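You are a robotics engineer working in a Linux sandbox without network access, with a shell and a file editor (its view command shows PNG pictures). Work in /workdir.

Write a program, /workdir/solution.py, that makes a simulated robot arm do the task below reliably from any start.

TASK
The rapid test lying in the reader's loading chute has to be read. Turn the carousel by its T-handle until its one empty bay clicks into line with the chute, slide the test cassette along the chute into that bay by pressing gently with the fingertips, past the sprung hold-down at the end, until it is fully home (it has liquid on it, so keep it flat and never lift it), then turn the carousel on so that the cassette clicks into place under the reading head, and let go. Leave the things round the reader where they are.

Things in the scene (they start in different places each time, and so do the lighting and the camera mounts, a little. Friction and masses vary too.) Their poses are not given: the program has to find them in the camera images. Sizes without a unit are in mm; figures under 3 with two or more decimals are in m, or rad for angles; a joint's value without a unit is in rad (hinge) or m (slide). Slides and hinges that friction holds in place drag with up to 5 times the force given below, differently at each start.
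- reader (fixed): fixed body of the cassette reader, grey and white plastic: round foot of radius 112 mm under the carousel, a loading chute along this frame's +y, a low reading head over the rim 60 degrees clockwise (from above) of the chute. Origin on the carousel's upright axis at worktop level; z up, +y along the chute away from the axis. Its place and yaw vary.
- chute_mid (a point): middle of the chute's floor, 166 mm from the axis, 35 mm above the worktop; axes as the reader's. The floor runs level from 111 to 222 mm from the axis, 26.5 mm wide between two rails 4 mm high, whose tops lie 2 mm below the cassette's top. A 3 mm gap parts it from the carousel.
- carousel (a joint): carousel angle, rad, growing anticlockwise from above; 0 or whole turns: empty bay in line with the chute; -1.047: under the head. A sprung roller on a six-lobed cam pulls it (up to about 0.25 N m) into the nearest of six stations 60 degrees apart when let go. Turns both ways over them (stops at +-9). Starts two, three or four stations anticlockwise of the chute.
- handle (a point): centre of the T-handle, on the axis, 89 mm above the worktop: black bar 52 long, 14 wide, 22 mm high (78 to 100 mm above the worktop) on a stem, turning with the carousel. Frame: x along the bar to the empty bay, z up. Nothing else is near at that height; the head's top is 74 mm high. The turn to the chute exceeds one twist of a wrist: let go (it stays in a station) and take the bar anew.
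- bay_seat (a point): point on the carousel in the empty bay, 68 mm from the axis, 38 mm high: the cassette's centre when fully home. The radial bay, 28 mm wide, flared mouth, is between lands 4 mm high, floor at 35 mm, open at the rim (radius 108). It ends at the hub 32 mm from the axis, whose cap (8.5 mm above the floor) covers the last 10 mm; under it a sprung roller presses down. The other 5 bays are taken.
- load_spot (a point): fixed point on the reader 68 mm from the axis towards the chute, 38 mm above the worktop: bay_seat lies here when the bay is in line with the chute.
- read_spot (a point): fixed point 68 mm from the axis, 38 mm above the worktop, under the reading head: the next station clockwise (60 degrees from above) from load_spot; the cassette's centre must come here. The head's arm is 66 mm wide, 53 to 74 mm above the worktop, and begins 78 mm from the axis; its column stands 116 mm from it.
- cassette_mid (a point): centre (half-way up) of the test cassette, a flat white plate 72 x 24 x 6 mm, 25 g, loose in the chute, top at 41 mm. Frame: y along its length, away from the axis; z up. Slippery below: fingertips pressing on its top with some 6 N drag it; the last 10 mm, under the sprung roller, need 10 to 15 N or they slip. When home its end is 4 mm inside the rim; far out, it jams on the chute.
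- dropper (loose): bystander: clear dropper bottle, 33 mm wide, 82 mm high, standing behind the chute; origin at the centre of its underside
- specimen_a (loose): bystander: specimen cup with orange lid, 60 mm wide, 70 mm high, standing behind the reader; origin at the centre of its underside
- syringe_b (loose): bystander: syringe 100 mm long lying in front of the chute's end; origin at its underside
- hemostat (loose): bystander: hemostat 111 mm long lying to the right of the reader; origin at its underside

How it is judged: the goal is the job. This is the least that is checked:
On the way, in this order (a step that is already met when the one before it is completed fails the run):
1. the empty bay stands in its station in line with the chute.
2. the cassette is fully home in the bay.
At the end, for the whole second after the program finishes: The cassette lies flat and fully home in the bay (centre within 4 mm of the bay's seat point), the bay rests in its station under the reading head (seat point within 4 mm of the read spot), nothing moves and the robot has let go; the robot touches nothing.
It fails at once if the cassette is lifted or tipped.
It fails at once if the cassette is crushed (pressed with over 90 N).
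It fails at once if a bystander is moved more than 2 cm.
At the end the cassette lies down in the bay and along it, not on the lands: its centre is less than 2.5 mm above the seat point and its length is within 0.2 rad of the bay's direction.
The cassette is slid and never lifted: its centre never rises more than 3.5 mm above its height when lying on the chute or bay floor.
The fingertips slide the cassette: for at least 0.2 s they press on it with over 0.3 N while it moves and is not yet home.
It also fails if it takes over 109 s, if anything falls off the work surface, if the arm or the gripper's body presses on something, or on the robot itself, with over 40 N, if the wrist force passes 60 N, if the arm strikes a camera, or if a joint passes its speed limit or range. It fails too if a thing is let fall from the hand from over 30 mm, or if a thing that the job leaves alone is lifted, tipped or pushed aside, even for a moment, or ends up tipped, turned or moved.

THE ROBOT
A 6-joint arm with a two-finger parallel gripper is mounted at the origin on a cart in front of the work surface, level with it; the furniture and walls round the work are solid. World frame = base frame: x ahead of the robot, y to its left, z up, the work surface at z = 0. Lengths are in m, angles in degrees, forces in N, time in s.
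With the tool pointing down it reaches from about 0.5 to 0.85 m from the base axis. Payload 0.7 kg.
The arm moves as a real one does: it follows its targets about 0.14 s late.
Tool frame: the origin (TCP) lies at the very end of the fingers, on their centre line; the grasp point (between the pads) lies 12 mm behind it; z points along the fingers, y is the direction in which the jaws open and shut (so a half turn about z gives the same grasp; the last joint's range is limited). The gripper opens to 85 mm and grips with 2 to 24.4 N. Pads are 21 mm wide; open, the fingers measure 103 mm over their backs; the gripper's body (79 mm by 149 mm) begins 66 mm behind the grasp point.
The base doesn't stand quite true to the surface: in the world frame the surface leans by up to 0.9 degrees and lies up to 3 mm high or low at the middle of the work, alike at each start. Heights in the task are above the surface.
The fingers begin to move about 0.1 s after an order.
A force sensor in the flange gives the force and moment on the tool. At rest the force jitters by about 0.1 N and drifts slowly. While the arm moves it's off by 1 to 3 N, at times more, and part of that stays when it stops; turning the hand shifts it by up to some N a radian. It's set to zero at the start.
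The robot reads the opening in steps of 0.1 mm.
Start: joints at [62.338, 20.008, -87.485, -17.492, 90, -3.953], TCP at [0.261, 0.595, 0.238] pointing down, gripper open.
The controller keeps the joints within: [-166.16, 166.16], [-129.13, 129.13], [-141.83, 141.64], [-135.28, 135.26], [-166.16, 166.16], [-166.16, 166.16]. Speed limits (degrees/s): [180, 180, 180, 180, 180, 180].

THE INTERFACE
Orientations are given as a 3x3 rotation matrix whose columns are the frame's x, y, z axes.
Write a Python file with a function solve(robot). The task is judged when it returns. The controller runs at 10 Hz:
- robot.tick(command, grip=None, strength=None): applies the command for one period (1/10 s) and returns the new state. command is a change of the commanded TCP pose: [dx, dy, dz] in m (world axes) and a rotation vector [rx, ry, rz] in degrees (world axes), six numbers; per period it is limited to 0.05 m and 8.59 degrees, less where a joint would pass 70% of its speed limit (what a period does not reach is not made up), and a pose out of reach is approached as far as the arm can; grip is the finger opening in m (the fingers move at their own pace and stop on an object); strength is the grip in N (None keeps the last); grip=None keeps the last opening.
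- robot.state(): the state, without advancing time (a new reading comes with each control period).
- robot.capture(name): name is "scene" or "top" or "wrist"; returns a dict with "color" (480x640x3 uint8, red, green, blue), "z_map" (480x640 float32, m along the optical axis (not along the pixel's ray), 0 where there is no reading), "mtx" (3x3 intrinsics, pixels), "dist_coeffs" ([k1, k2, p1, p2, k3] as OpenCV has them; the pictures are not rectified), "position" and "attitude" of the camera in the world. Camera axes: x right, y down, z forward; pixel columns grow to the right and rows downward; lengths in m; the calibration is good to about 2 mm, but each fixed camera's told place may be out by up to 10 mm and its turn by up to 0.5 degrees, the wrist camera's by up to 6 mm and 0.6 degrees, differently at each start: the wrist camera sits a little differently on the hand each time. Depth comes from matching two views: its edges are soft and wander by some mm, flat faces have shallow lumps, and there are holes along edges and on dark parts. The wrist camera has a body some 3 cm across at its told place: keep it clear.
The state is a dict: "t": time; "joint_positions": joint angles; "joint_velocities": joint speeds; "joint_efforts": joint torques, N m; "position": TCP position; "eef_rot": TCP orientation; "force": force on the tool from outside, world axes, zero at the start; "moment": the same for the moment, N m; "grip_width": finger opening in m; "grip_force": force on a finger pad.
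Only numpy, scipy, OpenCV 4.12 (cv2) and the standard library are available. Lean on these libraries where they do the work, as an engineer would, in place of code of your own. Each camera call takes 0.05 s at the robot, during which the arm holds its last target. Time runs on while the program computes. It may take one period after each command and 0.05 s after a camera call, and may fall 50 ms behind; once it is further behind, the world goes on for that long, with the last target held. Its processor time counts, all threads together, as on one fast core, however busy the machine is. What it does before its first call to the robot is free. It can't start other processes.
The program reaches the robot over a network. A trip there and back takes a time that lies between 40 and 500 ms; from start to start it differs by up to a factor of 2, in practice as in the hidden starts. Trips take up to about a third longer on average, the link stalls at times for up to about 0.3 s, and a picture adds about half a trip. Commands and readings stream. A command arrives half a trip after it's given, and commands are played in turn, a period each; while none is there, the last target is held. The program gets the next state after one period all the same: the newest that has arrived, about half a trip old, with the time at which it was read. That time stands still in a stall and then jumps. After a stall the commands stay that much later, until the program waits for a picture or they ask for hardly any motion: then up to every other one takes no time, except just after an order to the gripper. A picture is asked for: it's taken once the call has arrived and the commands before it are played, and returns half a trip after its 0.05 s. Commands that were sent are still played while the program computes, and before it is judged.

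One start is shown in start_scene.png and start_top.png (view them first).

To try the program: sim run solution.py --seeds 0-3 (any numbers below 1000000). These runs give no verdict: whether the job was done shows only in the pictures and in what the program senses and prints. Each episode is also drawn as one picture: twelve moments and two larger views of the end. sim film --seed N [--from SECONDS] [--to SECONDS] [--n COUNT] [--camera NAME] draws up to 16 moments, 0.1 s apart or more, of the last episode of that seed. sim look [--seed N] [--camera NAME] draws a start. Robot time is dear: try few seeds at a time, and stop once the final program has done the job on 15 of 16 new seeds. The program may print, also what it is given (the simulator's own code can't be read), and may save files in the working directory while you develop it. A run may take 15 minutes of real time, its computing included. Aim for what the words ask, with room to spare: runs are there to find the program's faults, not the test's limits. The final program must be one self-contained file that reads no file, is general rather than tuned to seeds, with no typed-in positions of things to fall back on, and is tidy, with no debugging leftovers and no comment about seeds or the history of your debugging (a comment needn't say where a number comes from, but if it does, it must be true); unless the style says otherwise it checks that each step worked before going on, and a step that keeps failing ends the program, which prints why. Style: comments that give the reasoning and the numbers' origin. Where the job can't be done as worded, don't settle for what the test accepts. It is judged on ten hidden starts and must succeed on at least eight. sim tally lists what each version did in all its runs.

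View /workdir/start_scene.png

View /workdir/start_top.png

```bash
cd /workdir; ls -la; sim --help; sim run --help; sim look --help; sim film --help; nproc; python3 -c "import matplotlib"
```

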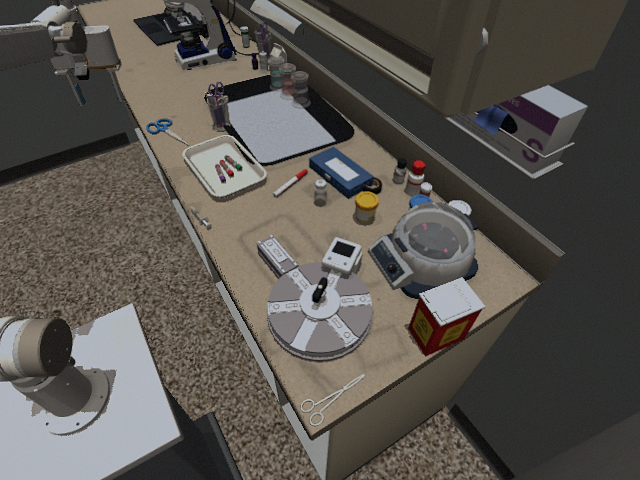

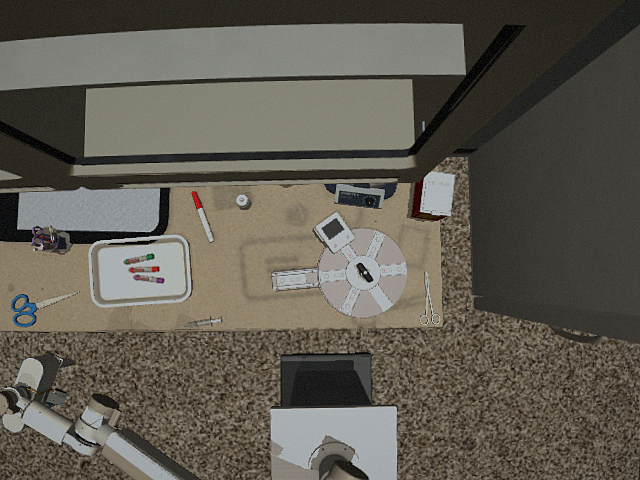

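```text
total 1124
drwxr-xr-x  3 agent agent   4096 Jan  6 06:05 .
drwxr-xr-x 23 root  root    4096 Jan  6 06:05 ..
drwxr-xr-x  2 agent agent   4096 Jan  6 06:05 pics
-rw-r--r--  1 agent agent 551958 Jan  1  1970 start_scene.png
-rw-r--r--  1 agent agent 582918 Jan  1  1970 start_top.png
usage: sim [-h] {run,look,film,tally} ...

positional arguments:
  {run,look,film,tally}

options:
  -h, --help            show this help message and exit
usage: sim run [-h] [--seeds SEEDS] [--film] program

positional arguments:
  program

options:
  -h, --help     show this help message and exit
  --seeds SEEDS
  --film
usage: sim look [-h] [--seed SEED] [--camera CAMERA]

options:
  -h, --help       show this help message and exit
  --seed SEED
  --camera CAMERA
usage: sim film [-h] [--seed SEED] [--from START] [--to STOP] [--n N]
                [--camera CAMERA]

options:
  -h, --help       show this help message and exit
  --seed SEED
  --from START
  --to STOP
  --n N
  --camera CAMERA
4
Traceback (most recent call last):
  File "<string>", line 1, in <module>
    import matplotlib
ModuleNotFoundError: No module named 'matplotlib'
```

```bash
cd /workdir; mkdir -p dev; cat > dev/cap.py <<'E'
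import numpy as np, pickle, time, os
def solve(robot):
    s=robot.state(); print(s)
    d={n:robot.capture(n) for n in ("scene","top","wrist")}
    d['s']=s
    for n in ("scene","top","wrist"): print(n,{k:v for k,v in d[n].items() if k not in('color','z_map')})
    print(robot.state()['t'])
    pickle.dump(d,open('/workdir/dev/cap_%d.pkl'%int(time.time()*1000),'wb'))
E
sim run dev/cap.py --seeds 0-3; ls dev pics; for s in 1 2 3; do sim look --seed $s --camera top; done
```

```text
seed 0: ran (2.59 s, 0.33 s of it while the program computed)
  peaks (forces smoothed over 0.04 s; joint_speed as a share of its limit): {'wrist_N': 0.03, 'joint_speed': 0.0}
  printed:
    {'t': 0.0, 'joint_positions': array([ 62.19091803,  20.29527657, -87.49193671, -16.87391466,
            89.80323733,  -3.95937733]), 'joint_velocities': array([ 0.05138947, -0.01764891, -0.01079082, -0.01650889,  0.06477621,
           -0.00162308]), 'joint_efforts': array([ 8.65680884e-02, -1.50445083e+01,  1.19476667e+01, -1.80821444e+00,
            4.49317024e-03,  1.99023027e-03]), 'position': array([0.26251337, 0.59219734, 0.23347387]), 'eef_rot': array([[ 0.40427835,  0.91462542, -0.00439858],
           [ 0.91449361, -0.40429559, -0.01570055],
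           [-0.01613844,  0.00232492, -0.99986706]]), 'force': array([0., 0., 0.]), 'moment': array([-3.19080454e-05, -4.48956392e-04,  2.71578391e-04]), 'grip_force': 0.0, 'grip_width': 0.08552599999999999}
    scene {'mtx': array([[397.01650565,   0.        , 324.10224067],
           [  0.        , 397.01650565, 240.78623977],
           [  0.        ,   0.        ,   1.        ]]), 'dist_coeffs': array([-0.05100585,  0.        ,  0.        ,  0.        ,  0.        ]), 'position': array([ 0.25889414, -0.44768439,  0.71083766]), 'attitude': array([[ 0.85236485, -0.40637617,  0.32913914],
           [-0.52250949, -0.63605045,  0.56782361],
           [-0.02140089, -0.65597121, -0.75448245]])}
    top {'mtx': array([[568.10117254,   0.        , 305.67611441],
           [  0.        , 568.10117254, 250.28173344],
           [  0.        ,   0.        ,   1.        ]]), 'dist_coeffs': array([-0.14256396,  0.        ,  0.        ,  0.        ,  0.        ]), 'position': array([0.48638707, 0.05424126, 1.39267899]), 'attitude': array([[-1.47103636e-04, -9.98256348e-01,  5.90274765e-02],
           [-9.99995622e-01,  3.21293787e-04,  2.94152115e-03],
           [-2.95535732e-03, -5.90267854e-02, -9.98252025e-01]])}
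    wrist {'mtx': array([[384.72671848,   0.        , 318.52673089],
           [  0.        , 384.72671848, 242.00739076],
           [  0.        ,   0.        ,   1.        ]]), 'dist_coeffs': array([-0.08189356,  0.        ,  0.        ,  0.        ,  0.        ]), 'position': array([0.27335092, 0.67880737, 0.3829723 ]), 'attitude': array([[ 0.91486518, -0.38321726, -0.1271465 ],
           [-0.4037569 , -0.86719198, -0.2914763 ],
           [ 0.00143832,  0.3179978 , -0.94809036]])}
    1.1833
seed 1: ran (2.37 s, 0.34 s of it while the program computed)
  peaks (forces smoothed over 0.04 s; joint_speed as a share of its limit): {'wrist_N': 0.03, 'joint_speed': 0.0}
  printed:
    {'t': 0.0, 'joint_positions': array([ 62.19130371,  20.29563003, -87.49247457, -16.87429856,
            89.80334628,  -3.9583572 ]), 'joint_velocities': array([ 0.02120542,  0.00362874, -0.00435308, -0.00015933,  0.14876902,
            0.03646227]), 'joint_efforts': array([ 8.76067846e-02, -1.50507893e+01,  1.19500374e+01, -1.80750311e+00,
            9.78613481e-03,  4.53475183e-03]), 'position': array([0.26250834, 0.59219799, 0.23346611]), 'eef_rot': array([[ 0.40428841,  0.91462095, -0.00440429],
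           [ 0.91448901, -0.40430573, -0.01570752],
           [-0.01614711,  0.00232269, -0.99986693]]), 'force': array([0., 0., 0.]), 'moment': array([0.00520366, 0.00346891, 0.0019608 ]), 'grip_force': 0.0, 'grip_width': 0.08552599999999999}
    scene {'mtx': array([[397.01650565,   0.        , 324.10224067],
           [  0.        , 397.01650565, 240.78623977],
           [  0.        ,   0.        ,   1.        ]]), 'dist_coeffs': array([-0.05100585,  0.        ,  0.        ,  0.        ,  0.        ]), 'position': array([ 0.27680328, -0.42812684,  0.7098839 ]), 'attitude': array([[ 0.85081518, -0.39206896,  0.34985062],
           [-0.52546292, -0.63672273,  0.56433402],
           [ 0.00149999, -0.66397748, -0.74775107]])}
    top {'mtx': array([[568.10117254,   0.        , 305.67611441],
           [  0.        , 568.10117254, 250.28173344],
           [  0.        ,   0.        ,   1.        ]]), 'dist_coeffs': array([-0.14256396,  0.        ,  0.        ,  0.        ,  0.        ]), 'position': array([0.48127126, 0.04509202, 1.38494504]), 'attitude': array([[-1.91770423e-02, -9.99209507e-01,  3.48224329e-02],
           [-9.99815732e-01,  1.91954280e-02,  1.93715480e-04],
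           [-8.61993854e-04, -3.48123013e-02, -9.99393496e-01]])}
    wrist {'mtx': array([[384.72671848,   0.        , 318.52673089],
           [  0.        , 384.72671848, 242.00739076],
           [  0.        ,   0.        ,   1.        ]]), 'dist_coeffs': array([-0.08189356,  0.        ,  0.        ,  0.        ,  0.        ]), 'position': array([0.27336206, 0.67880312, 0.38297614]), 'attitude': array([[ 0.91486018, -0.38323392, -0.12713225],
           [-0.40376815, -0.86718416, -0.29148399],
           [ 0.00145948,  0.31799905, -0.94808991]])}
    1.0083
seed 2: ran (2.26 s)
  peaks (forces smoothed over 0.04 s; joint_speed as a share of its limit): {'wrist_N': 0.03, 'joint_speed': 0.0}
  printed:
    {'t': 0.0, 'joint_positions': array([ 62.19182283,  20.29564323, -87.49222652, -16.87395063,
            89.80292668,  -3.95804778]), 'joint_velocities': array([ 0.01576228, -0.02362326,  0.06067689,  0.01740581,  0.12761925,
           -0.03371814]), 'joint_efforts': array([ 8.65852955e-02, -1.50550114e+01,  1.19474795e+01, -1.80830993e+00,
            4.92779364e-03, -3.37600389e-03]), 'position': array([0.26250441, 0.59219975, 0.23346724]), 'eef_rot': array([[ 0.40428505,  0.91462246, -0.00439859],
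           [ 0.91449045, -0.40430226, -0.01571272],
           [-0.01614957,  0.00232995, -0.99986687]]), 'force': array([0., 0., 0.]), 'moment': array([-7.98820829e-05,  7.55978092e-04,  5.70078129e-04]), 'grip_force': 0.0, 'grip_width': 0.08552599999999999}
    scene {'mtx': array([[397.01650565,   0.        , 324.10224067],
           [  0.        , 397.01650565, 240.78623977],
           [  0.        ,   0.        ,   1.        ]]), 'dist_coeffs': array([-0.05100585,  0.        ,  0.        ,  0.        ,  0.        ]), 'position': array([ 0.25291441, -0.44478026,  0.71543318]), 'attitude': array([[ 0.85742933, -0.38646621,  0.33979232],
           [-0.51457552, -0.65056328,  0.55855122],
           [ 0.00519524, -0.653767  , -0.75667808]])}
    top {'mtx': array([[568.10117254,   0.        , 305.67611441],
           [  0.        , 568.10117254, 250.28173344],
           [  0.        ,   0.        ,   1.        ]]), 'dist_coeffs': array([-0.14256396,  0.        ,  0.        ,  0.        ,  0.        ]), 'position': array([0.47081161, 0.03551868, 1.41817022]), 'attitude': array([[-0.03000563, -0.99782119,  0.05875836],
           [-0.99950203,  0.03052659,  0.00798856],
           [-0.00976484, -0.0584894 , -0.99824027]])}
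    wrist {'mtx': array([[384.72671848,   0.        , 318.52673089],
           [  0.        , 384.72671848, 242.00739076],
           [  0.        ,   0.        ,   1.        ]]), 'dist_coeffs': array([-0.08189356,  0.        ,  0.        ,  0.        ,  0.        ]), 'position': array([0.27337212, 0.67879348, 0.38298549]), 'attitude': array([[ 0.91485807, -0.38324096, -0.12712623],
           [-0.40377291, -0.86718142, -0.29148555],
           [ 0.00146769,  0.31799803, -0.94809024]])}
    0.8667
seed 3: ran (2.54 s, 0.3 s of it while the program computed)
  peaks (forces smoothed over 0.04 s; joint_speed as a share of its limit): {'wrist_N': 0.03, 'joint_speed': 0.0}
  printed:
    {'t': 0.0, 'joint_positions': array([ 62.19144877,  20.29557383, -87.49261173, -16.87399446,
            89.80386536,  -3.95856041]), 'joint_velocities': array([ 0.00857401,  0.017743  ,  0.03769685,  0.02609452,  0.09254842,
           -0.02346791]), 'joint_efforts': array([ 8.25763509e-02, -1.50621050e+01,  1.19464004e+01, -1.80293619e+00,
            7.18807227e-03, -6.12604829e-04]), 'position': array([0.26250423, 0.59219782, 0.23346468]), 'eef_rot': array([[ 0.40428281,  0.91462337, -0.0044154 ],
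           [ 0.91449138, -0.4043003 , -0.01570925],
           [-0.01615319,  0.00231314, -0.99986685]]), 'force': array([0., 0., 0.]), 'moment': array([-0.00409655,  0.00064163,  0.00312291]), 'grip_force': 0.0, 'grip_width': 0.08552599999999999}
    scene {'mtx': array([[397.01650565,   0.        , 324.10224067],
           [  0.        , 397.01650565, 240.78623977],
           [  0.        ,   0.        ,   1.        ]]), 'dist_coeffs': array([-0.05100585,  0.        ,  0.        ,  0.        ,  0.        ]), 'position': array([ 0.26373588, -0.43221961,  0.72011561]), 'attitude': array([[ 0.87932353, -0.34266669,  0.33071086],
           [-0.47561344, -0.66708211,  0.57340502],
           [ 0.0241245 , -0.66149905, -0.74955788]])}
    top {'mtx': array([[568.10117254,   0.        , 305.67611441],
           [  0.        , 568.10117254, 250.28173344],
           [  0.        ,   0.        ,   1.        ]]), 'dist_coeffs': array([-0.14256396,  0.        ,  0.        ,  0.        ,  0.        ]), 'position': array([0.48563852, 0.03536555, 1.41234856]), 'attitude': array([[-0.01234648, -0.99901548,  0.0426102 ],
           [-0.99991187,  0.01254311,  0.00435015],
           [-0.00488033, -0.04255273, -0.9990823 ]])}
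    wrist {'mtx': array([[384.72671848,   0.        , 318.52673089],
           [  0.        , 384.72671848, 242.00739076],
           [  0.        ,   0.        ,   1.        ]]), 'dist_coeffs': array([-0.08189356,  0.        ,  0.        ,  0.        ,  0.        ]), 'position': array([0.27336114, 0.67880085, 0.38297444]), 'attitude': array([[ 0.91486075, -0.38323109, -0.12713666],
           [-0.40376687, -0.86718562, -0.29148142],
           [ 0.00145366,  0.31799849, -0.94809011]])}
    1.1583
4 run
dev:
cap.py
cap_1799215600589.pkl
cap_1799215603570.pkl
cap_1799215604009.pkl
cap_1799215605038.pkl

pics:
picture: /workdir/pics/look_1.png
picture: /workdir/pics/look_2.png
picture: /workdir/pics/look_3.png
```

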